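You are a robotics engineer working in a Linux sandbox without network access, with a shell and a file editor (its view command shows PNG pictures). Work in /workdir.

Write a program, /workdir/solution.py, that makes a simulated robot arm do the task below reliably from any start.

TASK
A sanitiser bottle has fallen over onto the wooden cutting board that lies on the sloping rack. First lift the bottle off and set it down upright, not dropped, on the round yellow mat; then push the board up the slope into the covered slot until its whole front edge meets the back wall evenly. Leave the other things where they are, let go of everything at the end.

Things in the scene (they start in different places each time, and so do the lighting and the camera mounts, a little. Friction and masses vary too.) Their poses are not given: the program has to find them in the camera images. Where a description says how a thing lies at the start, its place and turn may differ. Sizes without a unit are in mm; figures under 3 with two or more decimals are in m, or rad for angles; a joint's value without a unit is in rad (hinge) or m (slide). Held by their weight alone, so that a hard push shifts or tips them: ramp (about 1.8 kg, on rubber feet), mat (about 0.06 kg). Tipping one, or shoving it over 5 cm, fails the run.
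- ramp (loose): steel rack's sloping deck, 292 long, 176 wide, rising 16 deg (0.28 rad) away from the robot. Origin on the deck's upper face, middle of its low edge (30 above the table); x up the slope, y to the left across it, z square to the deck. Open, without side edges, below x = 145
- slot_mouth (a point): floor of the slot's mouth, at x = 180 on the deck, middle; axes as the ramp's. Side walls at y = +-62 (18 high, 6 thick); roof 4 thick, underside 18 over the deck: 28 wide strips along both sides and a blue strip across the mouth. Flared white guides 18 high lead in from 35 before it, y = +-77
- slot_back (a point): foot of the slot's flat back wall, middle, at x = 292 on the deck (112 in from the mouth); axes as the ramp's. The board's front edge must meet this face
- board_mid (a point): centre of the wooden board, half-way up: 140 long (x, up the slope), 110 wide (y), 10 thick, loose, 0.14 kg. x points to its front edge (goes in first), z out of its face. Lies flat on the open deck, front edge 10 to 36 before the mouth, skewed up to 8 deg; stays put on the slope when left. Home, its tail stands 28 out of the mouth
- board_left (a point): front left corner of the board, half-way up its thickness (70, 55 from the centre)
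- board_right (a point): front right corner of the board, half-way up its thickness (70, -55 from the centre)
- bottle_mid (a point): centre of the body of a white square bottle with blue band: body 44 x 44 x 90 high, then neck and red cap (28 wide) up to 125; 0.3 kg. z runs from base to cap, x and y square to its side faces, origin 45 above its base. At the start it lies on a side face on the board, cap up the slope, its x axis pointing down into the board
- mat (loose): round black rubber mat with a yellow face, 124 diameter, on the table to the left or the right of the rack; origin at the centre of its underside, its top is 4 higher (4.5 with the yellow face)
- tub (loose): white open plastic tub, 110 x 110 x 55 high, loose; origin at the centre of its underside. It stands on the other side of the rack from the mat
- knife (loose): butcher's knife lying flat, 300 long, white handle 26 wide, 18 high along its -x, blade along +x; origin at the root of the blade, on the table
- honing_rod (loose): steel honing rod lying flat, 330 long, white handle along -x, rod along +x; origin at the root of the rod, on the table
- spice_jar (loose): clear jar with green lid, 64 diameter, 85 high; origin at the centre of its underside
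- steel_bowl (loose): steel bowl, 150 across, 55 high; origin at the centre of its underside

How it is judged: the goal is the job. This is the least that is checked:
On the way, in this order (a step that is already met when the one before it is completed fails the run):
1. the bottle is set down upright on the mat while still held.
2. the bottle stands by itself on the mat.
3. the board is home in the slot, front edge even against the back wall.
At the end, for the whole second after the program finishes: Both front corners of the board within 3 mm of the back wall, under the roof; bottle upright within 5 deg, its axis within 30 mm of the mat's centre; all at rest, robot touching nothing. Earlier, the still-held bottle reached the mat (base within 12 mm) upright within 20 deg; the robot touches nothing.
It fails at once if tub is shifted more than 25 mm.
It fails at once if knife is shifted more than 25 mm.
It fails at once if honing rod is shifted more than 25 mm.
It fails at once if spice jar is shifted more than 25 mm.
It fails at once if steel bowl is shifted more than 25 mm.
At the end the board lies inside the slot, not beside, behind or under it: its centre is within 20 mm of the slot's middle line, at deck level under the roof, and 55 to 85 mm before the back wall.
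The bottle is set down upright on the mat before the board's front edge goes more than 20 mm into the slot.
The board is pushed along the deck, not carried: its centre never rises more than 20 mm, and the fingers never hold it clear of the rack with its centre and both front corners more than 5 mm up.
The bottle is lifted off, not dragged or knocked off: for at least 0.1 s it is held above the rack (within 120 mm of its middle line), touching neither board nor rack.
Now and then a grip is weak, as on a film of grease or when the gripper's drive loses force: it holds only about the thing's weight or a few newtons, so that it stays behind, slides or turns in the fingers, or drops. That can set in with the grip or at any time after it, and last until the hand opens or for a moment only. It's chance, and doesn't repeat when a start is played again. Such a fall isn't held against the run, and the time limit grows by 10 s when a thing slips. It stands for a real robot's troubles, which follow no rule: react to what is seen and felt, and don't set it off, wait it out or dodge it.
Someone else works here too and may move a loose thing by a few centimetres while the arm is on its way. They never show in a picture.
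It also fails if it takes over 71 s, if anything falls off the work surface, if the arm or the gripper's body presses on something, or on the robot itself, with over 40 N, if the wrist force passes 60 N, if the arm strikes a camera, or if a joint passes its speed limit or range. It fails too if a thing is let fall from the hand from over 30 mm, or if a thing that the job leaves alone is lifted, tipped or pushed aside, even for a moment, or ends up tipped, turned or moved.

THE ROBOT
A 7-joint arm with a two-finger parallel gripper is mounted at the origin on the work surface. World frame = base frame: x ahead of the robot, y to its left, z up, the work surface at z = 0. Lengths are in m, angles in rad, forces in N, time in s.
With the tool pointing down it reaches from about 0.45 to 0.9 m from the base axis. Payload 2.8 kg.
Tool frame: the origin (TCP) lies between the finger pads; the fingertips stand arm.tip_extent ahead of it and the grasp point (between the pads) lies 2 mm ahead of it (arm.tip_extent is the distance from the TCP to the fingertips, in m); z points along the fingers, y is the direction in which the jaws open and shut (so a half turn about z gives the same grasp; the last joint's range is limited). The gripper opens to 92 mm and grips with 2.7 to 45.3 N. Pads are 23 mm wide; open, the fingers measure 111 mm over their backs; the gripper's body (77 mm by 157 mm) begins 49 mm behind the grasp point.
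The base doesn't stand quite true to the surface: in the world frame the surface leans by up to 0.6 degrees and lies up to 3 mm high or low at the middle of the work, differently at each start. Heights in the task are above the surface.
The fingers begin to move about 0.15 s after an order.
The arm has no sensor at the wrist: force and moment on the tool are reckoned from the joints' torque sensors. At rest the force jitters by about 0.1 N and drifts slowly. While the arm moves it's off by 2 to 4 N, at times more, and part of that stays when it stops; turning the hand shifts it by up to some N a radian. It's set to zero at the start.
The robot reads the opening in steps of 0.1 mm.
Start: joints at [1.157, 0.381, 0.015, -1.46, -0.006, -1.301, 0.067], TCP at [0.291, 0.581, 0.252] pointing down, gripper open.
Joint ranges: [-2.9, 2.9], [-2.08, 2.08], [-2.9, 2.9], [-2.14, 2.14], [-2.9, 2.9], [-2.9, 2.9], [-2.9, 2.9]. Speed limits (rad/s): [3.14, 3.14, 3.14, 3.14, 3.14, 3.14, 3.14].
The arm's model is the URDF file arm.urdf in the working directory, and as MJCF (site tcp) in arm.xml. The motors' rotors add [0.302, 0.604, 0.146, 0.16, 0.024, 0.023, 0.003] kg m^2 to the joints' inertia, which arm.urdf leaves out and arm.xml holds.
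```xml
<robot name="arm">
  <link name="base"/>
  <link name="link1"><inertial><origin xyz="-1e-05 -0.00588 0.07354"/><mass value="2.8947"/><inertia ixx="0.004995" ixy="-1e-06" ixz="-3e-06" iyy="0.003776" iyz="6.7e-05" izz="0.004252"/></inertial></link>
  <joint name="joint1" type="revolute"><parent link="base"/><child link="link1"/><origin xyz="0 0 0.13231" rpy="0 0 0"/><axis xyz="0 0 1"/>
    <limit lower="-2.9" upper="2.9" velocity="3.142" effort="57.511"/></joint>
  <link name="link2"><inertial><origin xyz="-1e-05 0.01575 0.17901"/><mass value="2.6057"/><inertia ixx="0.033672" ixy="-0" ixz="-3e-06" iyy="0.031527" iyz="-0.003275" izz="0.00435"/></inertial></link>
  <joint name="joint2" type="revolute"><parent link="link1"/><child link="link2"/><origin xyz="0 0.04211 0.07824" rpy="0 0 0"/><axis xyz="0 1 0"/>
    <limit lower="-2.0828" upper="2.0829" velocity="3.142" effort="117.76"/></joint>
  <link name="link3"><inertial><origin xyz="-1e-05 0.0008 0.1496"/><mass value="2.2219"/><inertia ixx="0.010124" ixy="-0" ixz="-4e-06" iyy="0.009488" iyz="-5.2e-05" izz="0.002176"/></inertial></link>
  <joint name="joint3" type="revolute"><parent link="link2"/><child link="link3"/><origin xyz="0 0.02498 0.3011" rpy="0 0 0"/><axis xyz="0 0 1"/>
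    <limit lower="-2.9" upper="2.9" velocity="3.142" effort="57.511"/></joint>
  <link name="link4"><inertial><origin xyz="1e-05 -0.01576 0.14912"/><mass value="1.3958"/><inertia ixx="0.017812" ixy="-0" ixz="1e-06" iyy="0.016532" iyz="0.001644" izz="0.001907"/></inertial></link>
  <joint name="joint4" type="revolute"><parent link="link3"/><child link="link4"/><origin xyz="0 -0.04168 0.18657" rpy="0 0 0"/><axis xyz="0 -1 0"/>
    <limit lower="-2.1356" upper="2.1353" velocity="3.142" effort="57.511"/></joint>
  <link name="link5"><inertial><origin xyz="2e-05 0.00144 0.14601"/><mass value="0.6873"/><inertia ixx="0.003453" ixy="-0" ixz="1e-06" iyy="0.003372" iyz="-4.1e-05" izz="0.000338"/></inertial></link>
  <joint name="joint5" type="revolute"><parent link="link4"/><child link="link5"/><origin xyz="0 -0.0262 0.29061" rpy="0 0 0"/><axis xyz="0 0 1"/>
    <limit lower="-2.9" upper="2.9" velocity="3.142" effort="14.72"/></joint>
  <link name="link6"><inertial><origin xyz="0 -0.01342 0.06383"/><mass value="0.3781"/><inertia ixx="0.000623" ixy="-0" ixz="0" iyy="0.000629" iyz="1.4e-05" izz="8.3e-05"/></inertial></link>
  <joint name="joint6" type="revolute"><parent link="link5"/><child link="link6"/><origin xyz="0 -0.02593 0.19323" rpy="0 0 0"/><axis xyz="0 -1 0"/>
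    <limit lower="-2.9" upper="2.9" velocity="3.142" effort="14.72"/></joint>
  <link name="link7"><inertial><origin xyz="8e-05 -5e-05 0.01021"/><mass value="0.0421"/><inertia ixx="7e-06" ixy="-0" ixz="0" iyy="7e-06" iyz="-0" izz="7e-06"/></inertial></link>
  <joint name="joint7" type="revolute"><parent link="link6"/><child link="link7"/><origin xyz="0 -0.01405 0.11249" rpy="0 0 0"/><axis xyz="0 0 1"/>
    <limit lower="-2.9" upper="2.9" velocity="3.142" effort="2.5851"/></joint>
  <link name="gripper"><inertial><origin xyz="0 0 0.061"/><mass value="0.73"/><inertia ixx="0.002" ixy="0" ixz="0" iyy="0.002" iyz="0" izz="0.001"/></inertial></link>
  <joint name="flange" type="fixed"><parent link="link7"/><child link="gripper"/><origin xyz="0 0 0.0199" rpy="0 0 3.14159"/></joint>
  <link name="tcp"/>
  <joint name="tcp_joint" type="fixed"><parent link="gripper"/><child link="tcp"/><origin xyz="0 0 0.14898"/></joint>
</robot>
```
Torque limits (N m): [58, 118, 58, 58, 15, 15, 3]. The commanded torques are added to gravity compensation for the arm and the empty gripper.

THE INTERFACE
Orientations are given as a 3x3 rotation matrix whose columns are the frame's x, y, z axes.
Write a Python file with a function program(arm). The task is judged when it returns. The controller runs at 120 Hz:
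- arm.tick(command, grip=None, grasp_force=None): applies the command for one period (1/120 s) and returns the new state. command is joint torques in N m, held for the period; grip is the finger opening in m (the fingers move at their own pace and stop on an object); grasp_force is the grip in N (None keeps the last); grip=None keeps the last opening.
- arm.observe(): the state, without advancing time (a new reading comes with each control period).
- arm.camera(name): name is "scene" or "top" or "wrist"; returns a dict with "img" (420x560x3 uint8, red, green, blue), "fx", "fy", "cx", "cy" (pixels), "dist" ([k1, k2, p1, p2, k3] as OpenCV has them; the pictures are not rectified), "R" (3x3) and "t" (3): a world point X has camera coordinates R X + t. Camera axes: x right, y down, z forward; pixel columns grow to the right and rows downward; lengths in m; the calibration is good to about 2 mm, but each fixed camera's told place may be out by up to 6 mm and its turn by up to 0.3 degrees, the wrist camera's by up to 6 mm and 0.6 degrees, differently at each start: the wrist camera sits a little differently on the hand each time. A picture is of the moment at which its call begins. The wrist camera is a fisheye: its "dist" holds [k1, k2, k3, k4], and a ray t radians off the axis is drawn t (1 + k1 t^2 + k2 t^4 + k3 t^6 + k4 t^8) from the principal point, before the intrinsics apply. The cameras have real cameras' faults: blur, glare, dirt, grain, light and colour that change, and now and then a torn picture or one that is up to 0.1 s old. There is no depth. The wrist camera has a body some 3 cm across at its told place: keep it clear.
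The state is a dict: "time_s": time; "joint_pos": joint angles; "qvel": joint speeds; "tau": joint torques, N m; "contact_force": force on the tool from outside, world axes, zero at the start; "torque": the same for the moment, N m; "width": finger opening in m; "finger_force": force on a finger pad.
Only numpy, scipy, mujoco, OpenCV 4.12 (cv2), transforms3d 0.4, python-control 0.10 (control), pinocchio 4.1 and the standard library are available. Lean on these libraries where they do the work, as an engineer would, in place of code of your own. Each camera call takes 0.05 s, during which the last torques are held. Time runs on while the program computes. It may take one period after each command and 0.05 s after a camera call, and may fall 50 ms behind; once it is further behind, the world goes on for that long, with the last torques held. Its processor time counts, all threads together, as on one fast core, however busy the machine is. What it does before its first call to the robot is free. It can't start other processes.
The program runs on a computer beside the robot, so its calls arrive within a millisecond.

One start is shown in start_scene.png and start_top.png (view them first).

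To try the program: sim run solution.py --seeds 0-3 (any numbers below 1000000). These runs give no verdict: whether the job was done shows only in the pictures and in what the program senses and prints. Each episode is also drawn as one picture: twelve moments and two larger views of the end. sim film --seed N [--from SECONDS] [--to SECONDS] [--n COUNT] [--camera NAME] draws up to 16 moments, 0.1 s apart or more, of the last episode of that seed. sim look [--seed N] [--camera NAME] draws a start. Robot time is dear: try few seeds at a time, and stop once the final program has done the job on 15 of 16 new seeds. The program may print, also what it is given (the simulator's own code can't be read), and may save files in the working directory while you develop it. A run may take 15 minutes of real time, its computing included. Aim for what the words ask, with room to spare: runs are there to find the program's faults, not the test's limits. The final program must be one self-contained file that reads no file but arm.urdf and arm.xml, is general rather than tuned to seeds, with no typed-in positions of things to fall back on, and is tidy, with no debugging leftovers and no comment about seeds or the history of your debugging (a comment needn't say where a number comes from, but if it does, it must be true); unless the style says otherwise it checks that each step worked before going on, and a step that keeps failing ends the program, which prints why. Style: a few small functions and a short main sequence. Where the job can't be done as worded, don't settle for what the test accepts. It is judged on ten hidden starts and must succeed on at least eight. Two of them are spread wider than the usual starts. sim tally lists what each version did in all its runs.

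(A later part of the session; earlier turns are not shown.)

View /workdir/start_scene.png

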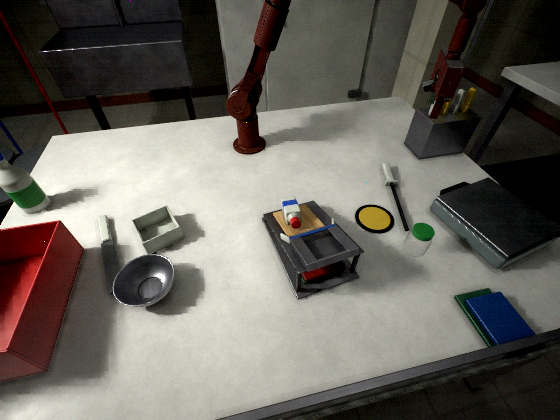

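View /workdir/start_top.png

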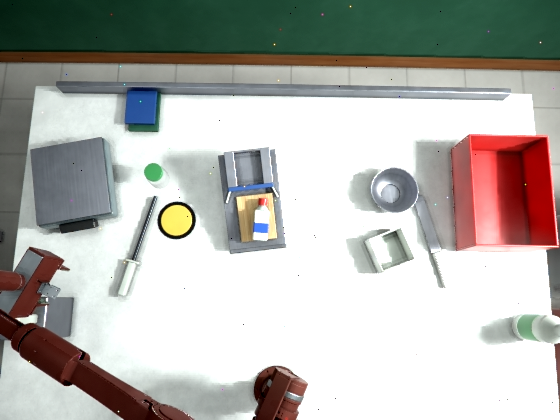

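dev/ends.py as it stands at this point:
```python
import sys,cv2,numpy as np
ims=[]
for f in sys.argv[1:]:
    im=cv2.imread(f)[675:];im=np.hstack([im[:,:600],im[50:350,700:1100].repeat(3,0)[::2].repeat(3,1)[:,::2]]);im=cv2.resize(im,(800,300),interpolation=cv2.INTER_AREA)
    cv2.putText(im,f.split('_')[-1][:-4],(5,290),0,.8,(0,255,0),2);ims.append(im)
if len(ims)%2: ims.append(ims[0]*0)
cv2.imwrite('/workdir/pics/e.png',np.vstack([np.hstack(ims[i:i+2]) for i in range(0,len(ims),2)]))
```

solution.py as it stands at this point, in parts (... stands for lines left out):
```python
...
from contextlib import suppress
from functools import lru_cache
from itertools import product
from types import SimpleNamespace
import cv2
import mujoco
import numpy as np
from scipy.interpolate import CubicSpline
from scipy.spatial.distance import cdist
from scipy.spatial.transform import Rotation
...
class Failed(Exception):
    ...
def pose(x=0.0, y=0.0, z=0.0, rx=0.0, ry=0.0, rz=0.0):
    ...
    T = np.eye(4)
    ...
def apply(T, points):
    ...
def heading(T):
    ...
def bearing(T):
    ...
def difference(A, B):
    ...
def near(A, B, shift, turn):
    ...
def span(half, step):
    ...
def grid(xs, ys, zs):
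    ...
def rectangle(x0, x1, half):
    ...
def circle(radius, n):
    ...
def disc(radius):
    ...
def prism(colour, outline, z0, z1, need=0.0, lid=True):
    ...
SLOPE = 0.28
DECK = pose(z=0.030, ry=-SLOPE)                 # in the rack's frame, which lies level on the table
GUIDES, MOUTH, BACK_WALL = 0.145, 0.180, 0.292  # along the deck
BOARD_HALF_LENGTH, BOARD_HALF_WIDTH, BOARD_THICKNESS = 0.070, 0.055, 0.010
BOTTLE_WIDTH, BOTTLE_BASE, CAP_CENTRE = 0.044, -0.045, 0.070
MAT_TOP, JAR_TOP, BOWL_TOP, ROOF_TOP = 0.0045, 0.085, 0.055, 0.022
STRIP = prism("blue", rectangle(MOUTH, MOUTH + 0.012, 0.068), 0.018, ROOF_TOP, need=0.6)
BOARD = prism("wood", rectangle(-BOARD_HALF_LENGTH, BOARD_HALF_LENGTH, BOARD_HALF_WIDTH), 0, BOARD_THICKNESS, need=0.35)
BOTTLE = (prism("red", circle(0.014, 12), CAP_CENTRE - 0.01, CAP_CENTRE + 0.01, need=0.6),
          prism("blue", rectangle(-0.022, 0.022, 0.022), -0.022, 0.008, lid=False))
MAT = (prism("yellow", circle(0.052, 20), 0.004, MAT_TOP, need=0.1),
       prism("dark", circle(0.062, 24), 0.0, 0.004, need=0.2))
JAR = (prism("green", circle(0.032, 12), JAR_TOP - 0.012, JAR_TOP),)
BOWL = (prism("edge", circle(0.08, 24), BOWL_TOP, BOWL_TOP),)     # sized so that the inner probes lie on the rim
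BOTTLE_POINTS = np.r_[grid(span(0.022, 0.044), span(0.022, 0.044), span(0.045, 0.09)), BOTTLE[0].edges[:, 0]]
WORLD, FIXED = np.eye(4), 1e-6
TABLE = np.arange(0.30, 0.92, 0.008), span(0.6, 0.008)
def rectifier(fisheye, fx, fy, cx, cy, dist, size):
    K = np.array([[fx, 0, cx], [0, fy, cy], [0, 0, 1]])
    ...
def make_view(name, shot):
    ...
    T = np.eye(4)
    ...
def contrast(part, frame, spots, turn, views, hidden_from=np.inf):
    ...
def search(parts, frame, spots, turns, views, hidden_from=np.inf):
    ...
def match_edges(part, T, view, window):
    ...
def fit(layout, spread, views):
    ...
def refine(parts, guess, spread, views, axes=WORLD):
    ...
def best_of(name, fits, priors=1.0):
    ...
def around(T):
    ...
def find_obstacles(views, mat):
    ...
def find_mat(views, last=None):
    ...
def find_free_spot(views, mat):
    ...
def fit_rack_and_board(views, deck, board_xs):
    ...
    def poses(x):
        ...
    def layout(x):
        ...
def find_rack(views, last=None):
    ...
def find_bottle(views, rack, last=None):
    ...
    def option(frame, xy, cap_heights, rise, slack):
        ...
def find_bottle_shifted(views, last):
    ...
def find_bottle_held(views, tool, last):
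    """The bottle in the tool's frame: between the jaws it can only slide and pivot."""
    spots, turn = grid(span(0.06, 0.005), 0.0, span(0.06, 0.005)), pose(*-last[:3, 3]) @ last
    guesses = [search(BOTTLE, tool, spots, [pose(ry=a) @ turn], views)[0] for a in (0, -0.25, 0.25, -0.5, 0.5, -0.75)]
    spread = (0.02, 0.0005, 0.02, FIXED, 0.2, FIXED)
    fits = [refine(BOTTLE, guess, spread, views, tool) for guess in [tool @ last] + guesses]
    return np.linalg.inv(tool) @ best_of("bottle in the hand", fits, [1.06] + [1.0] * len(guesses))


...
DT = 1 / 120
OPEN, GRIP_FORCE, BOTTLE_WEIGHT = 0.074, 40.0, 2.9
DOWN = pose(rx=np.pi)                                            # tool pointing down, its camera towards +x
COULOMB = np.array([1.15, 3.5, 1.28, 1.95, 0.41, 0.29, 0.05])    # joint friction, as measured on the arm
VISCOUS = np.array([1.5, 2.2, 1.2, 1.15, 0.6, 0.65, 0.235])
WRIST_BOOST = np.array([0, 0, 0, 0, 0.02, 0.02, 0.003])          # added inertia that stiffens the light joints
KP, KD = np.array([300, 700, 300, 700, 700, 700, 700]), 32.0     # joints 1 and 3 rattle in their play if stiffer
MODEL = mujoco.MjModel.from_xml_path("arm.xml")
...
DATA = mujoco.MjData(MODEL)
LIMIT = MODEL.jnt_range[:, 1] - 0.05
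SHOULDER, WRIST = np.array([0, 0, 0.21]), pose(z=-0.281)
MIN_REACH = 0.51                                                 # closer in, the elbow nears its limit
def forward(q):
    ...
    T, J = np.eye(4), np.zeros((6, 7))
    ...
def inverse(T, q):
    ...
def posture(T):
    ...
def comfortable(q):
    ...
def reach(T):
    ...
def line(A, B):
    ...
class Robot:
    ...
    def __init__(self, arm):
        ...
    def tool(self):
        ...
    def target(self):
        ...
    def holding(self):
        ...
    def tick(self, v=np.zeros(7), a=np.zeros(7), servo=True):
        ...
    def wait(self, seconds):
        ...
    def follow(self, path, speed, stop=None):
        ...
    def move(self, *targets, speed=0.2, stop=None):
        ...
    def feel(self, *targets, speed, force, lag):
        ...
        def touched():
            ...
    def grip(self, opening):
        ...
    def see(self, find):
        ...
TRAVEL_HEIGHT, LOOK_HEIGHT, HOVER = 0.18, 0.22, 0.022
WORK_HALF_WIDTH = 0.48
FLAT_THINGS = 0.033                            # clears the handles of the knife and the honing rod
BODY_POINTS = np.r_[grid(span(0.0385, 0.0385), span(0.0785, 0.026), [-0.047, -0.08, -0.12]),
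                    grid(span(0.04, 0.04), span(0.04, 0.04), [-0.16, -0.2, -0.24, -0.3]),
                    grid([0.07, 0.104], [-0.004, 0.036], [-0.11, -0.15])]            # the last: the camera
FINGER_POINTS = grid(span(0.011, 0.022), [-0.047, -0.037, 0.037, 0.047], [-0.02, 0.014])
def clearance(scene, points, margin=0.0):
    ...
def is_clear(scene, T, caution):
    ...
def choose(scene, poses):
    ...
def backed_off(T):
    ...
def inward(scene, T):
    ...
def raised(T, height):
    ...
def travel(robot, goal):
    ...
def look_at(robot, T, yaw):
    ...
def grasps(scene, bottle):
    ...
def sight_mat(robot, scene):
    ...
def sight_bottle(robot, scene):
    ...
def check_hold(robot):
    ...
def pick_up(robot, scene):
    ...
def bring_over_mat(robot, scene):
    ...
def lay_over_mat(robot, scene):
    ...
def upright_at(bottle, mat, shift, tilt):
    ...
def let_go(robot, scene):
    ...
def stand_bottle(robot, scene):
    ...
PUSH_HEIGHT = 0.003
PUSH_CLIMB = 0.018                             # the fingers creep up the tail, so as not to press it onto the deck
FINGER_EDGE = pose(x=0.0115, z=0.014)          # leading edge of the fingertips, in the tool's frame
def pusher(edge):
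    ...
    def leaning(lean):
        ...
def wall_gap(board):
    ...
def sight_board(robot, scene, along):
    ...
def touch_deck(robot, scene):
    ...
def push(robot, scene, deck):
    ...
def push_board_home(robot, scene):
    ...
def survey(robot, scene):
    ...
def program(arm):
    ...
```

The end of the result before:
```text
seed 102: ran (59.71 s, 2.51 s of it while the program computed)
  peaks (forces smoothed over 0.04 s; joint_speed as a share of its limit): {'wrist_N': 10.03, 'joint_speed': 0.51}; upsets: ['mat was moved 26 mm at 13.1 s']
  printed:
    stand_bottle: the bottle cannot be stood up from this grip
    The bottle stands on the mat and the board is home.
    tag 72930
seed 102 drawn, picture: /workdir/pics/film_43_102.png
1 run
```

```bash
cd /workdir && cut -c1-200 data/r_72930.txt; cat dev/t1.py | head -20
```

```text
0.26-0.33 find_rack [ 0.46   -0.0254  0.0007] z[ 0. -0.  1.] h0.163 | [ 0.0877 -0.0054 -0.    ] z[-0. -0.  1.] h-0.020 [[0.98, 0.98, 0.0], [0.44, 0.28, 0.0]] shot3
0.59-0.59 find_mat [ 0.4992 -0.3705  0.0002] z[ 0. -0.  1.] h-0.000 [[1.0, 1.0, 0.0], [1.0, 0.92, 0.0]] shot6
0.85-0.85 find_obstacles [(array([0.644, 0.4  ]), 0.036, 0.085), (array([ 0.668, -0.336]), 0.075, 0.055)] [[1.0, 1.0, 0.0], [1.0, 0.92, 0.0]] shot9
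1.11-1.23 find_bottle [ 0.5195 -0.0161  0.0814] z[0.939 0.197 0.281] h0.172 [[0.9, 1.0, 0.0], [0.81, 0.82, 0.0]] shot12
3.51-3.61 find_rack [ 0.4576 -0.0242 -0.001 ] z[ 0. -0.  1.] h0.160 | [ 0.0875 -0.0066 -0.    ] z[-0. -0.  1.] h-0.013 [[0.0, 1.0, 0.9], [0.08, 0.31, 0.44]] shot15
3.87-4.02 find_bottle [ 0.5135 -0.0176  0.0778] z[0.938 0.206 0.28 ] h0.149 [[0.0, 1.0, 1.0], [0.5, 0.83, 0.75]] shot18
4.02-4.02 choose [ 0.5258 -0.0148  0.0846] z[-0.3   -0.082 -0.95 ] h0.205 w=0.0739 shot18
6.26-6.26 find_mat [ 0.499  -0.3705  0.0002] z[ 0. -0.  1.] h-0.000 [[1.0, 1.0, 0.0], [1.0, 0.92, 0.0]] shot21
6.52-6.52 find_free_spot [0. 0. 0.] z[0. 0. 1.] h0.000 [[1.0, 1.0, 0.0], [1.0, 0.92, 0.0]] shot24
6.78-6.78 find_bottle_shifted [ 0.5173 -0.0181  0.0768] z[0.937 0.212 0.277] h0.142 [[0.03, 0.95, 1.0], [0.62, 0.83, 0.96]] shot27
6.78-8.11 feel False w=0.0739 shot27
8.11-8.48 grip None w=0.0438 shot27
8.74-8.92 find_bottle_held [-0.0088  0.      0.0131] z[ 0.839 -0.    -0.545] h-0.000 [[0.33, 0.42, 0.36], [0.38, 0.03, 0.0]] shot30
9.86-10.11 find_bottle_held [-0.0078 -0.      0.014 ] z[ 0.827 -0.    -0.562] h-0.000 [[0.3, 0.5, 0.3], [0.41, 0.01, 0.0]] shot33
10.11-10.11 choose [ 0.499  -0.3633  0.064 ] z[ 0.    -0.827 -0.562] h-1.571 w=0.0438 shot33
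15.03-15.28 find_bottle_held [-0.0126 -0.0001  0.0226] z[ 0.945 -0.    -0.327] h-0.000 [[1.0, 1.0, 0.76], [0.0, 0.15, 0.2]] shot36
15.53-15.53 find_mat [ 0.4737 -0.3641  0.0005] z[-0.  0.  1.] h-0.000 [[0.45, 0.48, 0.07], [0.48, 0.57, 0.23]] shot39
15.53-15.53 choose [ 0.4779 -0.3648  0.0442] z[-0.323  0.051 -0.945] h-0.155 w=0.0438 shot39
19.96-22.53 feel True w=0.0438 shot39
22.53-23.04 grip None w=0.0739 shot39
19.96-23.88 let_go None w=0.0739 shot39
24.14-24.25 find_bottle [ 0.4544 -0.3598  0.0207] z[ 0.986 -0.164  0.008] h-1.301 [[0.0, 1.0, 0.85], [0.01, 0.67, 0.69]] shot42
26.54-26.62 find_rack [ 0.4601 -0.0265  0.0006] z[ 0. -0.  1.] h0.164 | [ 0.0877 -0.003  -0.    ] z[-0. -0.  1.] h-0.026 [[0.98, 1.0, 0.0], [0.55, 0.33, 0.0]] shot45
26.88-27.07 find_bottle [ 0.4556 -0.3597  0.0208] z[ 0.983 -0.179 -0.033] h2.340 [[0.8, 0.9, 0.55], [0.7, 0.88, 0.64]] shot48
27.07-27.07 choose [ 0.4695 -0.3623  0.0233] z[-0.453  0.104 -0.885] h-0.168 w=0.0739 shot48
29.41-29.41 find_mat [ 0.4712 -0.364  -0.0025] z[-0. -0.  1.] h-0.000 [[0.32, 0.61, 0.67], [0.46, 0.84, 0.78]] shot51
29.67-29.67 find_free_spot [0. 0. 0.] z[0. 0. 1.] h0.000 [[0.32, 0.61, 0.67], [0.46, 0.84, 0.78]] shot54
29.93-29.93 find_bottle_shifted [ 0.4541 -0.3586  0.0198] z[ 0.985 -0.173 -0.026] h2.303 [[0.04, 1.0, 0.8], [0.36, 0.49, 0.96]] shot57
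29.93-31.24 feel False w=0.0739 shot57
31.24-31.62 grip None w=0.0439 shot57
31.88-32.08 find_bottle_held [-0.0102 -0.      0.0149] z[ 0.864 -0.    -0.503] h-0.000 [[0.0, 0.55, 0.44], [0.0, 0.1, 0.0]] shot60
33.02-33.24 find_bottle_held [-0.0115 -0.0001  0.0155] z[ 0.862 -0.    -0.507] h-0.000 [[0.02, 0.58, 0.45], [0.0, 0.08, 0.0]] shot63
33.24-33.24 choose [ 0.4711 -0.3564  0.0648] z[ 0.    -0.862 -0.507] h-1.571 w=0.0439 shot63
38.28-38.49 find_bottle_held [-0.0113 -0.0002  0.0152] z[ 0.855 -0.    -0.518] h-0.000 [[1.0, 0.7, 0.45], [0.0, 0.0, 0.0]] shot66
38.75-38.75 find_mat [ 0.4729 -0.3641  0.0005] z[ 0. -0.  1.] h0.000 [[0.3, 0.61, 0.07], [0.43, 0.71, 0.17]] shot69
38.75-39.93 feel True w=0.0439 shot69
39.93-40.44 grip None w=0.0739 shot69
38.75-41.23 let_go None w=0.0739 shot69
41.48-41.48 find_mat [ 0.4721 -0.3668 -0.0015] z[ 0. -0.  1.] h-0.000 [[0.67, 0.8, 0.41], [0.61, 0.84, 0.35]] shot72
41.48-41.64 find_bottle [ 0.4713 -0.3583  0.0468] z[0.032 0.014 0.999] h-0.032 [[0.9, 1.0, 0.8], [0.17, 0.71, 0.44]] shot72
44.95-45.01 find_rack [ 0.4578 -0.0233 -0.0007] z[ 0. -0.  1.] h0.157 | [ 0.0869 -0.006   0.    ] z[-0. -0.  1.] h-0.015 [[0.0, 1.0, 0.89], [0.44, 0.35, 0.56]] shot75
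46.06-47.18 feel True w=0.0739 shot75
45.01-47.73 touch_deck [ 0.458  -0.0232  0.0286] z[-0.273 -0.043  0.961] h0.157 w=0.0739 shot75
48.62-49.50 feel False w=0.0739 shot75
49.50-54.82 feel True w=0.0739 shot75
58.23-58.36 find_rack [ 0.4594 -0.0255  0.    ] z[ 0. -0.  1.] h0.163 | [ 0.222   0.0003 -0.    ] z[-0. -0.  1.] h0.006 [[0.58, 1.0, 0.93], [0.8, 0.81, 0.96]] shot78
58.36-58.36 wall_gap 0.00032520823786325037 w=0.0739 shot78
import sys,pickle,glob,time;sys.path.insert(0,"/workdir")
from solution import *
import solution as S
np.set_printoptions(precision=4,suppress=True,linewidth=160)
def draw(views,shots,dbgs,Z=None):
    out=[]
    for j,(v,s) in enumerate(zip(views,shots)):
        K,maps=rectifier(v.name=='wrist',s['fx'],s['fy'],s['cx'],s['cy'],tuple(s['dist']),(560,420))
        im=cv2.remap(s['img'],*maps,1).astype('f4');im=(255*np.clip(im/np.percentile(im,98),0,1)**.7).astype('u1');z=2 if v.name=='wrist' else 5
        im=cv2.resize(im,None,fx=z,fy=z,interpolation=cv2.INTER_CUBIC);al=[]
        for lay,mo,_ in dbgs:
            for part,T in lay:
                m=match_edges(part,pose(*mo[j])@v.T@T,v,.002)
                if m is None: continue
                px=(m.X@K[:2].T/m.X[:,2:]+.5)*z-.5;al.append(px)
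                for p in px: cv2.circle(im,tuple(np.round(p).astype(int)),1,(0,255,0),-1)
        c=np.clip(al[1].mean(0).astype(int) if len(al)>1 else [0,0],260,np.array(im.shape[1::-1])-260)
        out.append(im[c[1]-260:c[1]+260,c[0]-260:c[0]+260])
    return np.hstack(out)
if __name__=='__main__':
```

```bash
cd /workdir && cat > dev/t12.py <<'E'
from t1 import *
import re
of=S.fit;rec=[]
def fit2(layout,spread,views):
    x,e=of(layout,spread,views);rec.append((layout(x)[0][1],e));return x,e
S.fit=fit2
ang=lambda T:np.degrees(np.arctan2(-T[2,2],T[0,2]))
for f in sorted(glob.glob('data/r_*.txt')):
    try: D=pickle.load(open(f[:-3]+'pkl','rb'))
    except Exception: continue
    held=None;print(f)
    for l in open(f):
        if ' find_bottle ' in l: held=None
        m=re.search(r'find_bottle_held.*shot(\d+)',l)
        if not m or int(m[1])>len(D['shots']): continue
        n=int(m[1]);sh=D['shots'][n-3:n];vs=[make_view(s['name'],s) for s in sh];tool=forward(sh[2]['q'])[0];rec.clear()
        if held is None: held=np.linalg.inv(pose(x=-0.003,z=0.014,ry=.6-np.pi/2)@DOWN)
        last=held
        try: held=find_bottle_held(vs,tool,held)
        except Failed: print('  ',n,'FAIL');continue
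        sl=lambda T:1e3*np.linalg.norm((np.linalg.inv(T)-np.linalg.inv(last))[:3,3])
        cap=lambda T:1e3*np.linalg.norm(((T-last)@pose(z=.07))[:3,3])
        print('  ',n,'%.0f'%ang(held),'cap%.0f'%cap(held),' '.join('%.0f:%.2f:s%.0f'%(ang(np.linalg.inv(tool)@T),e,sl(np.linalg.inv(tool)@T)) for T,e in rec))
E
python dev/t12.py
```

```text
data/r_05859.txt
   21 33 cap5 33:2.11:s4 34:2.09:s6 33:2.12:s4 45:1.40:s19 25:1.49:s3 48:1.44:s22 9:1.21:s11
   24 34 cap5 34:2.22:s5 34:2.22:s5 32:2.00:s5 40:1.45:s19 10:1.18:s14 56:1.30:s41 -1:1.10:s13
   27 32 cap6 32:2.52:s7 32:2.52:s7 30:1.76:s9 37:1.84:s5 27:1.79:s12 52:1.62:s16 14:1.70:s25
   33 32 cap1 32:2.38:s1 32:2.38:s1 30:1.75:s3 37:1.78:s4 27:1.84:s7 46:1.70:s13 15:1.67:s18
data/r_15295.txt
   24 34 cap1 34:2.16:s1 34:2.15:s1 33:1.78:s2 42:1.34:s7 18:1.81:s16 51:1.40:s14 16:1.71:s17
   27 33 cap2 33:2.17:s2 33:2.11:s1 33:2.16:s3 41:1.52:s8 19:1.80:s16 52:1.37:s16 4:1.53:s17
   30 -3 cap141 36:0.00:s6 26:0.00:s57 0:0.00:s90 38:0.00:s49 -2:0.00:s90 53:0.00:s48 -3:1.34:s108
   33 -54 cap62 6:0.00:s13 -3:0.00:s27 -42:0.00:s62 14:0.00:s84 -50:1.95:s73 17:0.00:s44 -54:2.21:s78
   36 -54 cap4 -54:2.51:s4 -58:1.61:s56 -59:1.61:s56 -53:2.32:s1 -59:1.62:s58 -48:0.00:s8 -86:0.82:s104
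data/r_18196.txt
   24 34 cap3 34:2.01:s3 35:2.02:s1 34:1.96:s3 44:1.65:s11 16:1.85:s16 50:1.47:s15 16:1.87:s16
   27 36 cap22 36:2.11:s24 36:2.13:s24 35:2.09:s24 36:2.13:s23 13:1.49:s3 38:1.73:s27 -3:1.13:s5
   42 33 cap5 33:2.05:s4 33:1.99:s4 33:2.05:s4 48:1.55:s14 16:1.54:s17 50:1.60:s16 16:1.80:s16
   45 33 cap0 33:2.03:s0 33:2.05:s1 33:2.03:s1 40:1.73:s5 17:1.81:s18 49:1.60:s12 13:1.48:s22
   48 32 cap2 32:1.92:s2 32:1.92:s2 32:1.91:s2 35:1.70:s4 18:1.79:s15 52:1.76:s18 -18:1.03:s43
data/r_27667.txt
   21 33 cap5 33:1.61:s4 34:1.59:s5 33:1.58:s4 38:1.44:s9 23:1.44:s9 56:1.49:s24 15:1.28:s19
   24 33 cap1 33:1.89:s1 33:1.90:s1 33:1.88:s1 37:1.61:s4 24:1.47:s10 57:1.62:s25 5:1.15:s23
   27 34 cap4 34:1.80:s3 34:1.78:s4 34:1.82:s4 46:1.39:s13 17:1.29:s20 57:1.44:s25 -15:1.15:s57
   33 35 cap1 35:1.75:s1 35:1.75:s1 32:1.66:s4 41:1.47:s8 21:1.29:s16 55:1.32:s23 -14:1.12:s57
   36 34 cap1 34:1.73:s1 34:1.74:s0 31:1.63:s4 41:1.53:s8 22:1.40:s14 57:1.22:s25 -10:1.09:s53
   39 35 cap0 35:1.72:s0 35:1.75:s1 31:1.62:s4 41:1.46:s7 23:1.35:s15 57:1.19:s24 -12:1.04:s55
data/r_40856.txt
   21 33 cap2 33:1.80:s1 33:1.78:s4 33:1.81:s1 49:1.44:s16 23:1.40:s11 50:1.57:s15 16:1.32:s19
   24 33 cap1 33:1.99:s1 33:2.00:s2 33:1.98:s1 47:1.52:s12 24:1.45:s10 48:1.54:s13 15:1.32:s20
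   27 33 cap2 33:2.44:s2 33:2.43:s2 33:2.44:s2 37:1.90:s5 24:1.78:s11 58:1.67:s26 1:1.28:s35
data/r_45406.txt
   21 34 cap7 34:2.42:s7 34:2.41:s7 34:2.44:s7 43:2.12:s14 24:2.11:s8 67:1.64:s38 1:1.68:s17
   24 36 cap23 36:2.56:s25 36:2.56:s25 36:2.60:s25 35:2.44:s27 33:2.20:s26 55:2.08:s49 10:1.90:s11
   39 34 cap7 34:2.40:s7 34:2.40:s7 34:2.40:s7 41:2.07:s13 24:2.07:s7 72:1.60:s45 1:1.53:s18
   42 33 cap2 33:2.49:s1 33:2.52:s1 33:2.50:s2 40:2.03:s8 24:2.17:s9 72:1.72:s45 8:2.01:s23
   57 34 cap7 34:2.39:s7 34:2.39:s7 24:2.12:s7 42:2.15:s14 24:2.12:s7 72:1.77:s45 11:1.93:s14
   60 34 cap1 34:2.49:s0 34:2.53:s0 33:2.46:s1 41:2.02:s9 12:2.14:s23 66:1.85:s37 11:2.13:s23
   63 32 cap4 32:2.46:s4 32:2.49:s4 27:1.80:s7 35:1.93:s4 23:1.75:s11 50:1.74:s18 13:1.49:s21
   69 33 cap1 33:2.26:s1 33:2.26:s1 33:2.26:s1 37:2.02:s5 26:1.77:s8 51:1.71:s19 8:1.46:s26
data/r_49788.txt
   24 32 cap3 32:1.84:s4 33:1.81:s3 32:1.81:s4 37:1.36:s4 18:1.45:s16 58:1.37:s18 8:1.11:s23
   27 32 cap0 32:2.11:s0 32:2.11:s1 32:2.13:s0 51:1.59:s15 16:1.49:s17 58:1.39:s20 14:1.43:s18
   42 33 cap7 33:1.77:s8 33:1.76:s8 33:1.77:s8 33:1.78:s8 17:0.00:s22 35:1.57:s6 -10:0.00:s36
   45 34 cap1 34:2.05:s1 34:2.06:s1 34:2.10:s1 34:2.06:s1 21:1.57:s12 34:1.87:s1 15:1.46:s15
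   48 35 cap2 35:1.95:s3 35:1.95:s3 29:1.76:s3 35:1.92:s3 22:1.63:s9 47:1.59:s13 -7:1.28:s32
   54 35 cap1 35:2.31:s1 35:2.28:s0 28:1.80:s6 38:1.70:s4 19:1.65:s13 63:1.43:s28 -3:1.30:s32
data/r_51700.txt
   21 34 cap6 34:1.96:s6 34:1.98:s6 33:1.95:s6 35:1.98:s7 22:1.28:s5 53:1.27:s23 8:1.18:s20
   24 33 cap1 33:2.04:s1 33:2.00:s0 33:2.02:s3 39:1.64:s36 23:1.49:s10 46:1.31:s11 8:1.40:s35
   27 -6 cap39 7:1.71:s3 17:1.49:s25 4:1.76:s13 40:1.50:s44 5:2.31:s8 53:0.00:s56 -6:2.48:s3
   33 -5 cap2 -5:1.92:s2 -5:2.35:s2 -5:2.26:s2 -5:2.00:s2 -15:1.92:s6 12:1.41:s16 -41:1.58:s29
data/r_57242.txt
   21 34 cap9 34:1.94:s9 34:1.99:s10 34:1.92:s9 42:1.11:s17 9:1.33:s25 61:1.12:s34 11:1.31:s40
   24 34 cap1 34:2.08:s1 34:1.97:s4 33:1.93:s3 48:1.19:s36 16:1.36:s30 59:1.09:s45 3:1.23:s41
   27 33 cap6 33:1.85:s6 33:1.83:s6 30:1.73:s7 44:1.47:s13 16:1.59:s23 53:1.57:s21 1:1.29:s39
data/r_61854.txt
   21 35 cap7 35:1.94:s7 35:1.90:s8 35:1.95:s8 38:1.38:s8 17:1.34:s17 57:1.77:s25 6:1.19:s26
   24 35 cap1 35:2.03:s1 35:1.99:s2 35:2.02:s1 54:1.60:s21 18:1.43:s18 63:1.29:s29 8:1.30:s25
   27 35 cap2 35:2.10:s1 35:2.13:s1 31:1.71:s5 38:1.75:s3 28:1.55:s9 52:1.54:s16 8:1.25:s30
data/r_66269.txt
   24 35 cap3 35:1.98:s3 35:1.96:s4 35:1.99:s3 35:1.94:s4 19:1.32:s15 51:1.40:s15 10:1.15:s23
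   27 35 cap1 35:1.97:s0 35:2.05:s0 35:2.11:s0 35:2.05:s0 21:1.37:s12 52:1.34:s17 13:1.15:s19
data/r_72930.txt
   30 33 cap5 33:1.77:s3 33:1.72:s3 24:1.39:s5 33:1.76:s3 13:1.14:s14 57:1.77:s25 2:1.02:s22
   33 34 cap0 34:1.84:s1 34:1.75:s1 23:1.39:s9 34:1.79:s1 17:1.38:s15 58:1.73:s22 -2:1.07:s22
   36 19 cap25 36:1.75:s10 18:1.82:s10 19:1.95:s11 52:1.33:s41 4:1.91:s4 66:1.50:s53 1:1.76:s6
   60 30 cap9 30:1.70:s5 30:1.70:s5 30:1.82:s5 36:1.27:s14 8:1.18:s17 59:1.27:s30 -3:0.84:s23
   63 31 cap1 31:2.03:s1 31:2.03:s1 30:1.99:s2 34:1.41:s8 18:1.22:s9 53:1.24:s21 -11:0.81:s36
   66 31 cap1 31:2.33:s0 31:2.08:s1 27:2.22:s4 32:2.04:s1 16:1.74:s16 51:1.60:s16 -7:1.30:s38
data/r_74445.txt
   30 32 cap8 32:2.03:s6 32:1.99:s6 28:1.33:s3 47:1.36:s39 21:1.28:s10 64:1.20:s27 6:1.03:s20
   33 31 cap3 31:2.04:s2 33:1.74:s0 19:1.15:s37 39:1.51:s13 14:1.14:s38 63:1.00:s36 -12:0.00:s68
   54 33 cap5 33:2.05:s3 32:2.06:s3 31:2.04:s3 44:1.65:s18 30:1.98:s3 65:1.43:s39 10:1.43:s14
   57 33 cap1 33:2.09:s1 33:2.09:s1 32:2.08:s1 43:1.65:s13 10:1.15:s19 52:1.48:s22 -14:0.00:s21
   60 27 cap8 27:1.79:s4 27:1.78:s4 27:1.80:s4 40:1.65:s14 20:1.56:s6 62:1.46:s37 -11:1.12:s35
   66 27 cap1 27:1.55:s1 27:1.53:s1 23:1.48:s5 31:1.51:s3 17:1.47:s10 42:1.48:s13 -6:1.17:s32
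data/r_82814.txt
   24 35 cap7 34:1.86:s1 35:1.98:s7 34:1.90:s5 44:1.48:s11 15:1.23:s20 54:1.45:s20 9:1.20:s26
   27 34 cap2 34:2.01:s2 34:2.07:s1 33:1.96:s6 39:1.54:s6 16:1.33:s18 53:1.44:s18 10:1.27:s24
   30 21 cap45 21:2.38:s37 21:2.40:s38 21:2.39:s38 28:2.01:s43 21:2.39:s38 57:1.64:s57 13:2.02:s33
   36 28 cap13 28:2.22:s9 28:2.25:s9 23:1.99:s11 31:2.24:s8 16:1.83:s15 44:1.83:s7 -6:1.42:s27
data/r_84210.txt
   24 30 cap4 30:1.60:s5 30:1.60:s5 22:1.22:s39 39:1.50:s37 24:1.25:s10 49:1.32:s12 13:1.34:s37
   27 33 cap1 33:2.13:s3 33:2.13:s3 21:1.69:s10 38:1.65:s29 20:1.57:s9 48:1.32:s14 10:1.43:s39
   42 34 cap6 34:2.30:s6 34:2.30:s6 33:2.34:s6 50:1.78:s19 20:1.87:s15 60:1.51:s31 7:1.42:s27
   45 34 cap0 34:2.28:s0 34:2.30:s1 33:2.33:s0 38:1.83:s5 24:1.79:s11 48:1.82:s16 7:1.44:s27
   48 34 cap0 34:2.38:s1 34:2.37:s0 34:2.35:s0 41:1.85:s7 23:1.86:s13 49:1.76:s15 -6:1.26:s42
data/r_85788.txt
   21 33 cap5 33:1.90:s4 33:1.87:s5 33:1.90:s4 49:1.40:s19 24:1.34:s7 50:1.39:s20 16:1.29:s15
   24 32 cap1 32:2.00:s1 32:2.00:s0 32:2.00:s1 40:1.70:s33 20:1.44:s14 48:1.53:s16 16:1.31:s16
   27 33 cap5 33:2.06:s5 33:2.06:s5 29:1.86:s8 37:1.77:s7 23:1.69:s12 56:1.75:s24 -9:1.15:s46
   33 35 cap0 34:2.06:s1 34:2.03:s1 28:1.84:s6 35:2.19:s2 22:1.73:s13 58:1.56:s25 9:1.55:s28
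data/r_90920.txt
   24 33 cap5 33:1.99:s4 33:1.99:s4 31:1.96:s25 41:1.47:s12 31:1.94:s24 61:1.24:s26 2:1.25:s21
   27 34 cap1 34:2.01:s1 34:2.02:s1 31:1.70:s27 34:1.84:s2 20:1.33:s12 54:1.43:s17 4:1.20:s25
   30 34 cap24 34:2.47:s24 34:2.48:s25 34:2.45:s24 35:2.45:s26 25:2.11:s22 48:1.79:s28 10:1.62:s25
   36 34 cap0 34:2.43:s0 35:2.43:s2 34:2.34:s1 36:2.48:s3 26:2.00:s5 49:1.75:s6 7:1.59:s15
```

```bash
cd /workdir && python - <<'E'
s=open('solution.py').read()
old='''    return np.linalg.inv(tool) @ best_of("bottle in the hand", fits, [1.06] + [1.0] * len(guesses))
'''
new='''    slides = [np.linalg.norm((np.linalg.inv(T) @ tool - np.linalg.inv(last))[:3, 3]) for T, _ in fits]
    priors = np.interp(slides, [0, 0.02], [1, 0.85]) * np.r_[1.05, np.ones(len(guesses))]
    return np.linalg.inv(tool) @ best_of("bottle in the hand", fits, priors)
'''
assert old in s
s=s.replace(old,new)
old='''    """The bottle in the tool's frame: between the jaws it can only slide and pivot."""
'''
new='''    """The bottle in the tool's frame: between the jaws it can only slide and pivot. The hand hides
    much of it, so of poses that fit about equally well, the one that has slid least is taken."""
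'''
assert old in s
s=s.replace(old,new)
open('solution.py','w').write(s)
E
python dev/t12.py | cut -c1-16 | paste -sd' ' | sed 's/data/\ndata/g' | tr -s ' '; sim run solution.py --seeds 300-303
```

```text

data/r_05859.txt 21 33 cap5 33 24 34 cap5 34 27 32 cap6 32 33 32 cap1 32 
data/r_15295.txt 24 34 cap1 34 27 33 cap2 33 30 -3 cap141 33 -54 cap62 36 -54 cap4 - 
data/r_18196.txt 24 34 cap3 34 27 36 cap22 3 42 33 cap5 33 45 33 cap0 33 48 32 cap2 32 
data/r_27667.txt 21 33 cap5 33 24 33 cap1 33 27 34 cap4 34 33 35 cap1 35 36 34 cap1 34 39 35 cap0 35 
data/r_40856.txt 21 33 cap2 33 24 33 cap1 33 27 33 cap2 33 
data/r_45406.txt 21 34 cap7 34 24 36 cap23 3 39 34 cap7 34 42 33 cap2 33 57 34 cap7 34 60 34 cap1 34 63 32 cap4 32 69 33 cap1 33 
data/r_49788.txt 24 32 cap3 32 27 32 cap0 32 42 33 cap7 33 45 34 cap1 34 48 35 cap2 35 54 35 cap1 35 
data/r_51700.txt 21 34 cap6 34 24 33 cap1 33 27 -6 cap39 7 33 -5 cap2 -5 
data/r_57242.txt 21 34 cap9 34 24 34 cap1 34 27 33 cap6 33 
data/r_61854.txt 21 35 cap7 35 24 35 cap1 35 27 35 cap2 35 
data/r_66269.txt 24 35 cap3 35 27 35 cap1 35 
data/r_72930.txt 30 33 cap5 33 33 34 cap0 34 36 4 cap25 36 60 30 cap9 30 63 31 cap1 31 66 31 cap1 31 
data/r_74445.txt 30 32 cap8 32 33 31 cap3 31 54 33 cap5 33 57 33 cap1 33 60 27 cap8 27 66 27 cap1 27 
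data/r_82814.txt 24 34 cap2 34 27 33 cap1 33 30 21 cap40 2 36 28 cap13 2 
data/r_84210.txt 24 30 cap4 30 27 33 cap1 33 42 34 cap6 34 45 34 cap0 34 48 34 cap0 34 
data/r_85788.txt 21 33 cap5 33 24 32 cap1 32 27 33 cap5 33 33 35 cap0 34 
data/r_90920.txt 24 33 cap5 33 27 34 cap1 34 30 34 cap24 3 36 34 cap0 34
seed 300: ran (36.34 s, 1.22 s of it while the program computed)
  peaks (forces smoothed over 0.04 s; joint_speed as a share of its limit): {'wrist_N': 9.83, 'joint_speed': 0.46}; upsets: ['mat was moved 15 mm at 11.0 s']
  printed:
    The bottle stands on the mat and the board is home.
seed 301: ran (34.96 s, 1.37 s of it while the program computed)
  peaks (forces smoothed over 0.04 s; joint_speed as a share of its limit): {'wrist_N': 7.52, 'joint_speed': 0.46}; upsets: ['mat was moved 23 mm at 2.5 s']
  printed:
    The bottle stands on the mat and the board is home.
seed 302: ran (35.46 s, 1.3 s of it while the program computed)
  peaks (forces smoothed over 0.04 s; joint_speed as a share of its limit): {'wrist_N': 9.27, 'joint_speed': 0.49}; upsets: ['mat was moved 35 mm at 2.0 s']
  printed:
    The bottle stands on the mat and the board is home.
seed 303: ran (34.89 s, 1.23 s of it while the program computed)
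  peaks (forces smoothed over 0.04 s; joint_speed as a share of its limit): {'wrist_N': 10.99, 'joint_speed': 0.46}
  printed:
    The bottle stands on the mat and the board is home.
seed 300 drawn, picture: /workdir/pics/film_47_300.png
seed 301 drawn, picture: /workdir/pics/film_47_301.png
seed 302 drawn, picture: /workdir/pics/film_47_302.png
seed 303 drawn, picture: /workdir/pics/film_47_303.png
4 run
```

```bash
cd /workdir && python dev/ends.py pics/film_47_30{0,1,2,3}.png && sim run solution.py --seeds 304-307
```

View /workdir/pics/e.png

```text
seed 304: ran (35.17 s, 0.97 s of it while the program computed)
  peaks (forces smoothed over 0.04 s; joint_speed as a share of its limit): {'wrist_N': 6.47, 'joint_speed': 0.47}
  printed:
    The bottle stands on the mat and the board is home.
seed 305: ran (36.84 s, 1.11 s of it while the program computed)
  peaks (forces smoothed over 0.04 s; joint_speed as a share of its limit): {'wrist_N': 7.8, 'joint_speed': 0.5}; upsets: ['mat was moved 32 mm at 11.1 s']
  printed:
    The bottle stands on the mat and the board is home.
seed 306: ran (34.47 s, 1.09 s of it while the program computed)
  peaks (forces smoothed over 0.04 s; joint_speed as a share of its limit): {'wrist_N': 8.74, 'joint_speed': 0.5}; upsets: ['mat was moved 31 mm at 2.1 s']
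  printed:
    The bottle stands on the mat and the board is home.
seed 307: ran (35.0 s, 1.13 s of it while the program computed)
  peaks (forces smoothed over 0.04 s; joint_speed as a share of its limit): {'wrist_N': 9.05, 'joint_speed': 0.5}
  printed:
    The bottle stands on the mat and the board is home.
seed 304 drawn, picture: /workdir/pics/film_51_304.png
seed 305 drawn, picture: /workdir/pics/film_51_305.png
seed 306 drawn, picture: /workdir/pics/film_51_306.png
seed 307 drawn, picture: /workdir/pics/film_51_307.png
4 run
```

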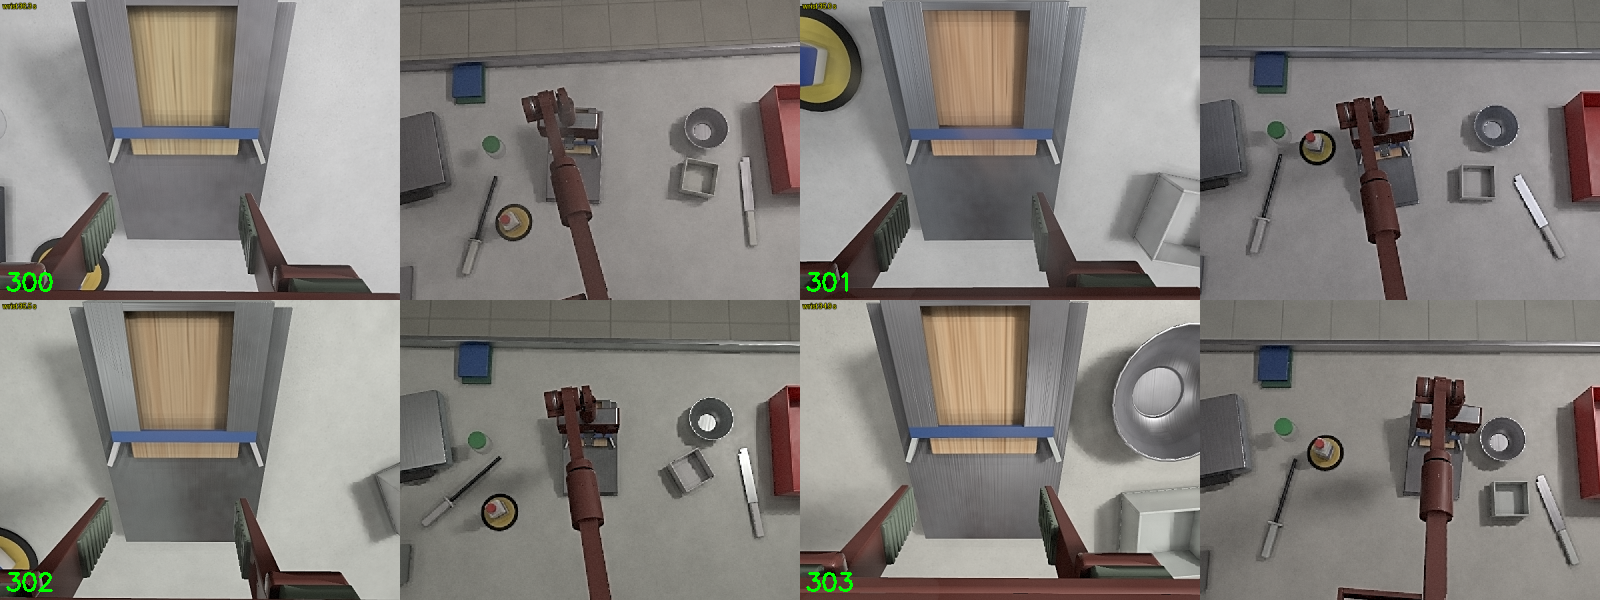

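```bash
cd /workdir && python dev/ends.py pics/film_51_30{4,5,6,7}.png && sim run solution.py --seeds 308-311
```

View /workdir/pics/e.png

```text
seed 308: ran (36.53 s, 1.42 s of it while the program computed)
  peaks (forces smoothed over 0.04 s; joint_speed as a share of its limit): {'wrist_N': 10.04, 'joint_speed': 0.49}; upsets: ['mat was moved 21 mm at 11.6 s']
  printed:
    The bottle stands on the mat and the board is home.
seed 309: ran (35.81 s, 1.12 s of it while the program computed)
  peaks (forces smoothed over 0.04 s; joint_speed as a share of its limit): {'wrist_N': 12.54, 'joint_speed': 0.53}
  printed:
    The bottle stands on the mat and the board is home.
seed 310: ran (36.05 s, 1.28 s of it while the program computed)
  peaks (forces smoothed over 0.04 s; joint_speed as a share of its limit): {'wrist_N': 9.69, 'joint_speed': 0.5}
  printed:
    The bottle stands on the mat and the board is home.
seed 311: ran (35.88 s, 1.34 s of it while the program computed)
  peaks (forces smoothed over 0.04 s; joint_speed as a share of its limit): {'wrist_N': 8.54, 'joint_speed': 0.48}
  printed:
    The bottle stands on the mat and the board is home.
seed 308 drawn, picture: /workdir/pics/film_55_308.png
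seed 309 drawn, picture: /workdir/pics/film_55_309.png
seed 310 drawn, picture: /workdir/pics/film_55_310.png
seed 311 drawn, picture: /workdir/pics/film_55_311.png
4 run
```

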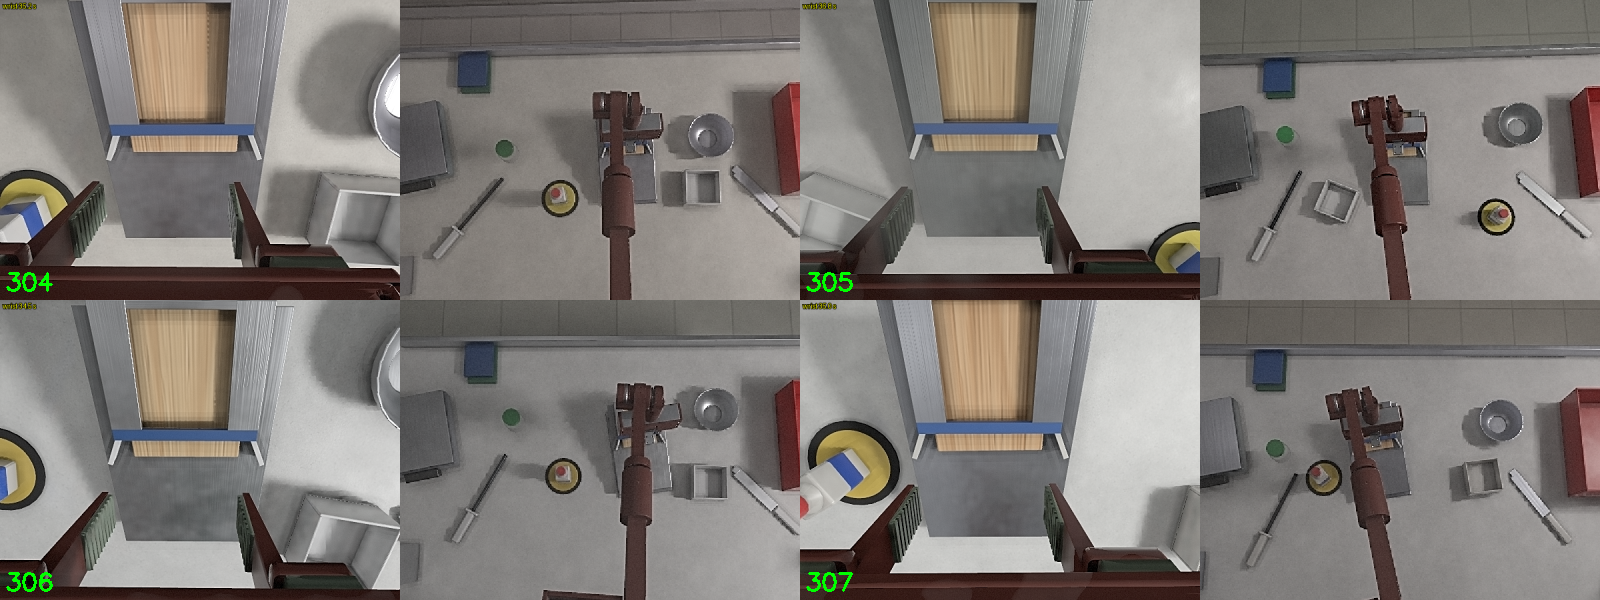

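```bash
cd /workdir && python dev/ends.py pics/film_55_3{08,09,10,11}.png && sim run solution.py --seeds 312-315
```

View /workdir/pics/e.png

```text
seed 312: ran (37.01 s, 1.25 s of it while the program computed)
  peaks (forces smoothed over 0.04 s; joint_speed as a share of its limit): {'wrist_N': 12.79, 'joint_speed': 0.56}; upsets: ['mat was moved 31 mm at 13.0 s']
  printed:
    The bottle stands on the mat and the board is home.
seed 313: ran (35.03 s, 1.31 s of it while the program computed)
  peaks (forces smoothed over 0.04 s; joint_speed as a share of its limit): {'wrist_N': 10.91, 'joint_speed': 0.47}; upsets: ['mat was moved 16 mm at 1.8 s']
  printed:
    The bottle stands on the mat and the board is home.
seed 314: ran (36.17 s, 1.12 s of it while the program computed)
  peaks (forces smoothed over 0.04 s; joint_speed as a share of its limit): {'wrist_N': 8.54, 'joint_speed': 0.5}; upsets: ['mat was moved 18 mm at 11.7 s']
  printed:
    The bottle stands on the mat and the board is home.
seed 315: ran (34.33 s, 0.98 s of it while the program computed)
  peaks (forces smoothed over 0.04 s; joint_speed as a share of its limit): {'wrist_N': 11.07, 'joint_speed': 0.5}
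  printed:
    The bottle stands on the mat and the board is home.
seed 312 drawn, picture: /workdir/pics/film_59_312.png
seed 313 drawn, picture: /workdir/pics/film_59_313.png
seed 314 drawn, picture: /workdir/pics/film_59_314.png
seed 315 drawn, picture: /workdir/pics/film_59_315.png
4 run
```

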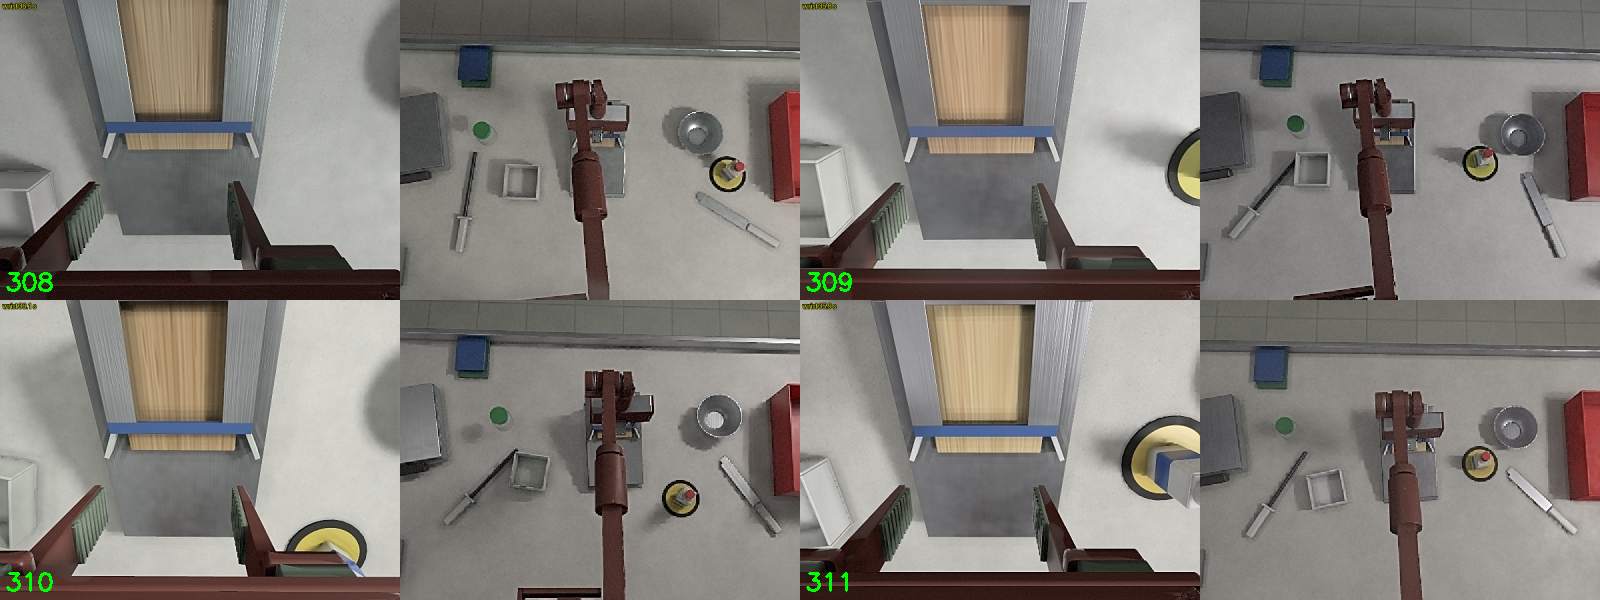

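```bash
cd /workdir && python dev/ends.py pics/film_59_31{2,3,4,5}.png && sim tally; grep -n -i -E "seed|debug|TODO|open\(" solution.py; awk 'length>120' solution.py; wc -l solution.py
```

View /workdir/pics/e.png

```text
version 1, dev/grab.py: 2 runs, on seeds 0-1; peak wrist force 1 N, highest fall 0 mm, largest shift of a thing to be left alone 0 mm
version 2, dev/survey.py: 3 runs, on seeds 1,8-9; peak wrist force 2 N, highest fall 0 mm, largest shift of a thing to be left alone 1 mm
version 3, dev/wrap.py: 8 runs, on seeds 0-3,8-11; peak wrist force 13 N, highest fall 0 mm, largest shift of a thing to be left alone 1 mm
version 4, dev/drop.py: 8 runs, on seeds 20-26; peak wrist force 12 N, highest fall 116 mm, largest shift of a thing to be left alone 19 mm
version 5, dev/paths.py: 1 runs, on seeds 5; peak wrist force 8 N, highest fall 0 mm, largest shift of a thing to be left alone 0 mm
version 6, solution.py: 8 runs, on seeds 100-107; peak wrist force 11 N, highest fall 0 mm, largest shift of a thing to be left alone 0 mm
version 7, dev/wrap.py: 2 runs, on seeds 102; peak wrist force 10 N, highest fall 13 mm, largest shift of a thing to be left alone 0 mm
version 8, solution.py: 9 runs, on seeds 102,200-207; peak wrist force 11 N, highest fall 0 mm, largest shift of a thing to be left alone 0 mm
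version 9, solution.py: 2 runs, on seeds 11,102; peak wrist force 10 N, highest fall 8 mm, largest shift of a thing to be left alone 0 mm
version 10, solution.py as it stands: 16 runs, on seeds 300-315; peak wrist force 13 N, highest fall 0 mm, largest shift of a thing to be left alone 0 mm
851 solution.py
```

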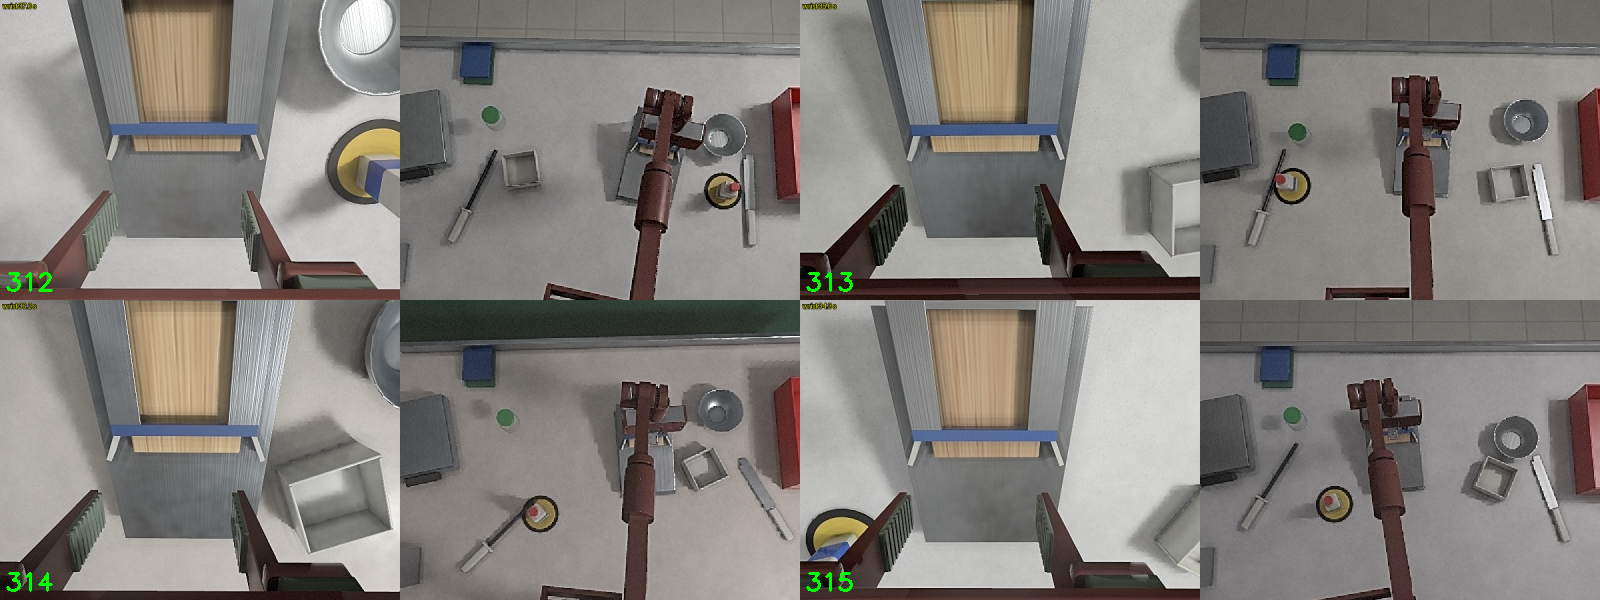

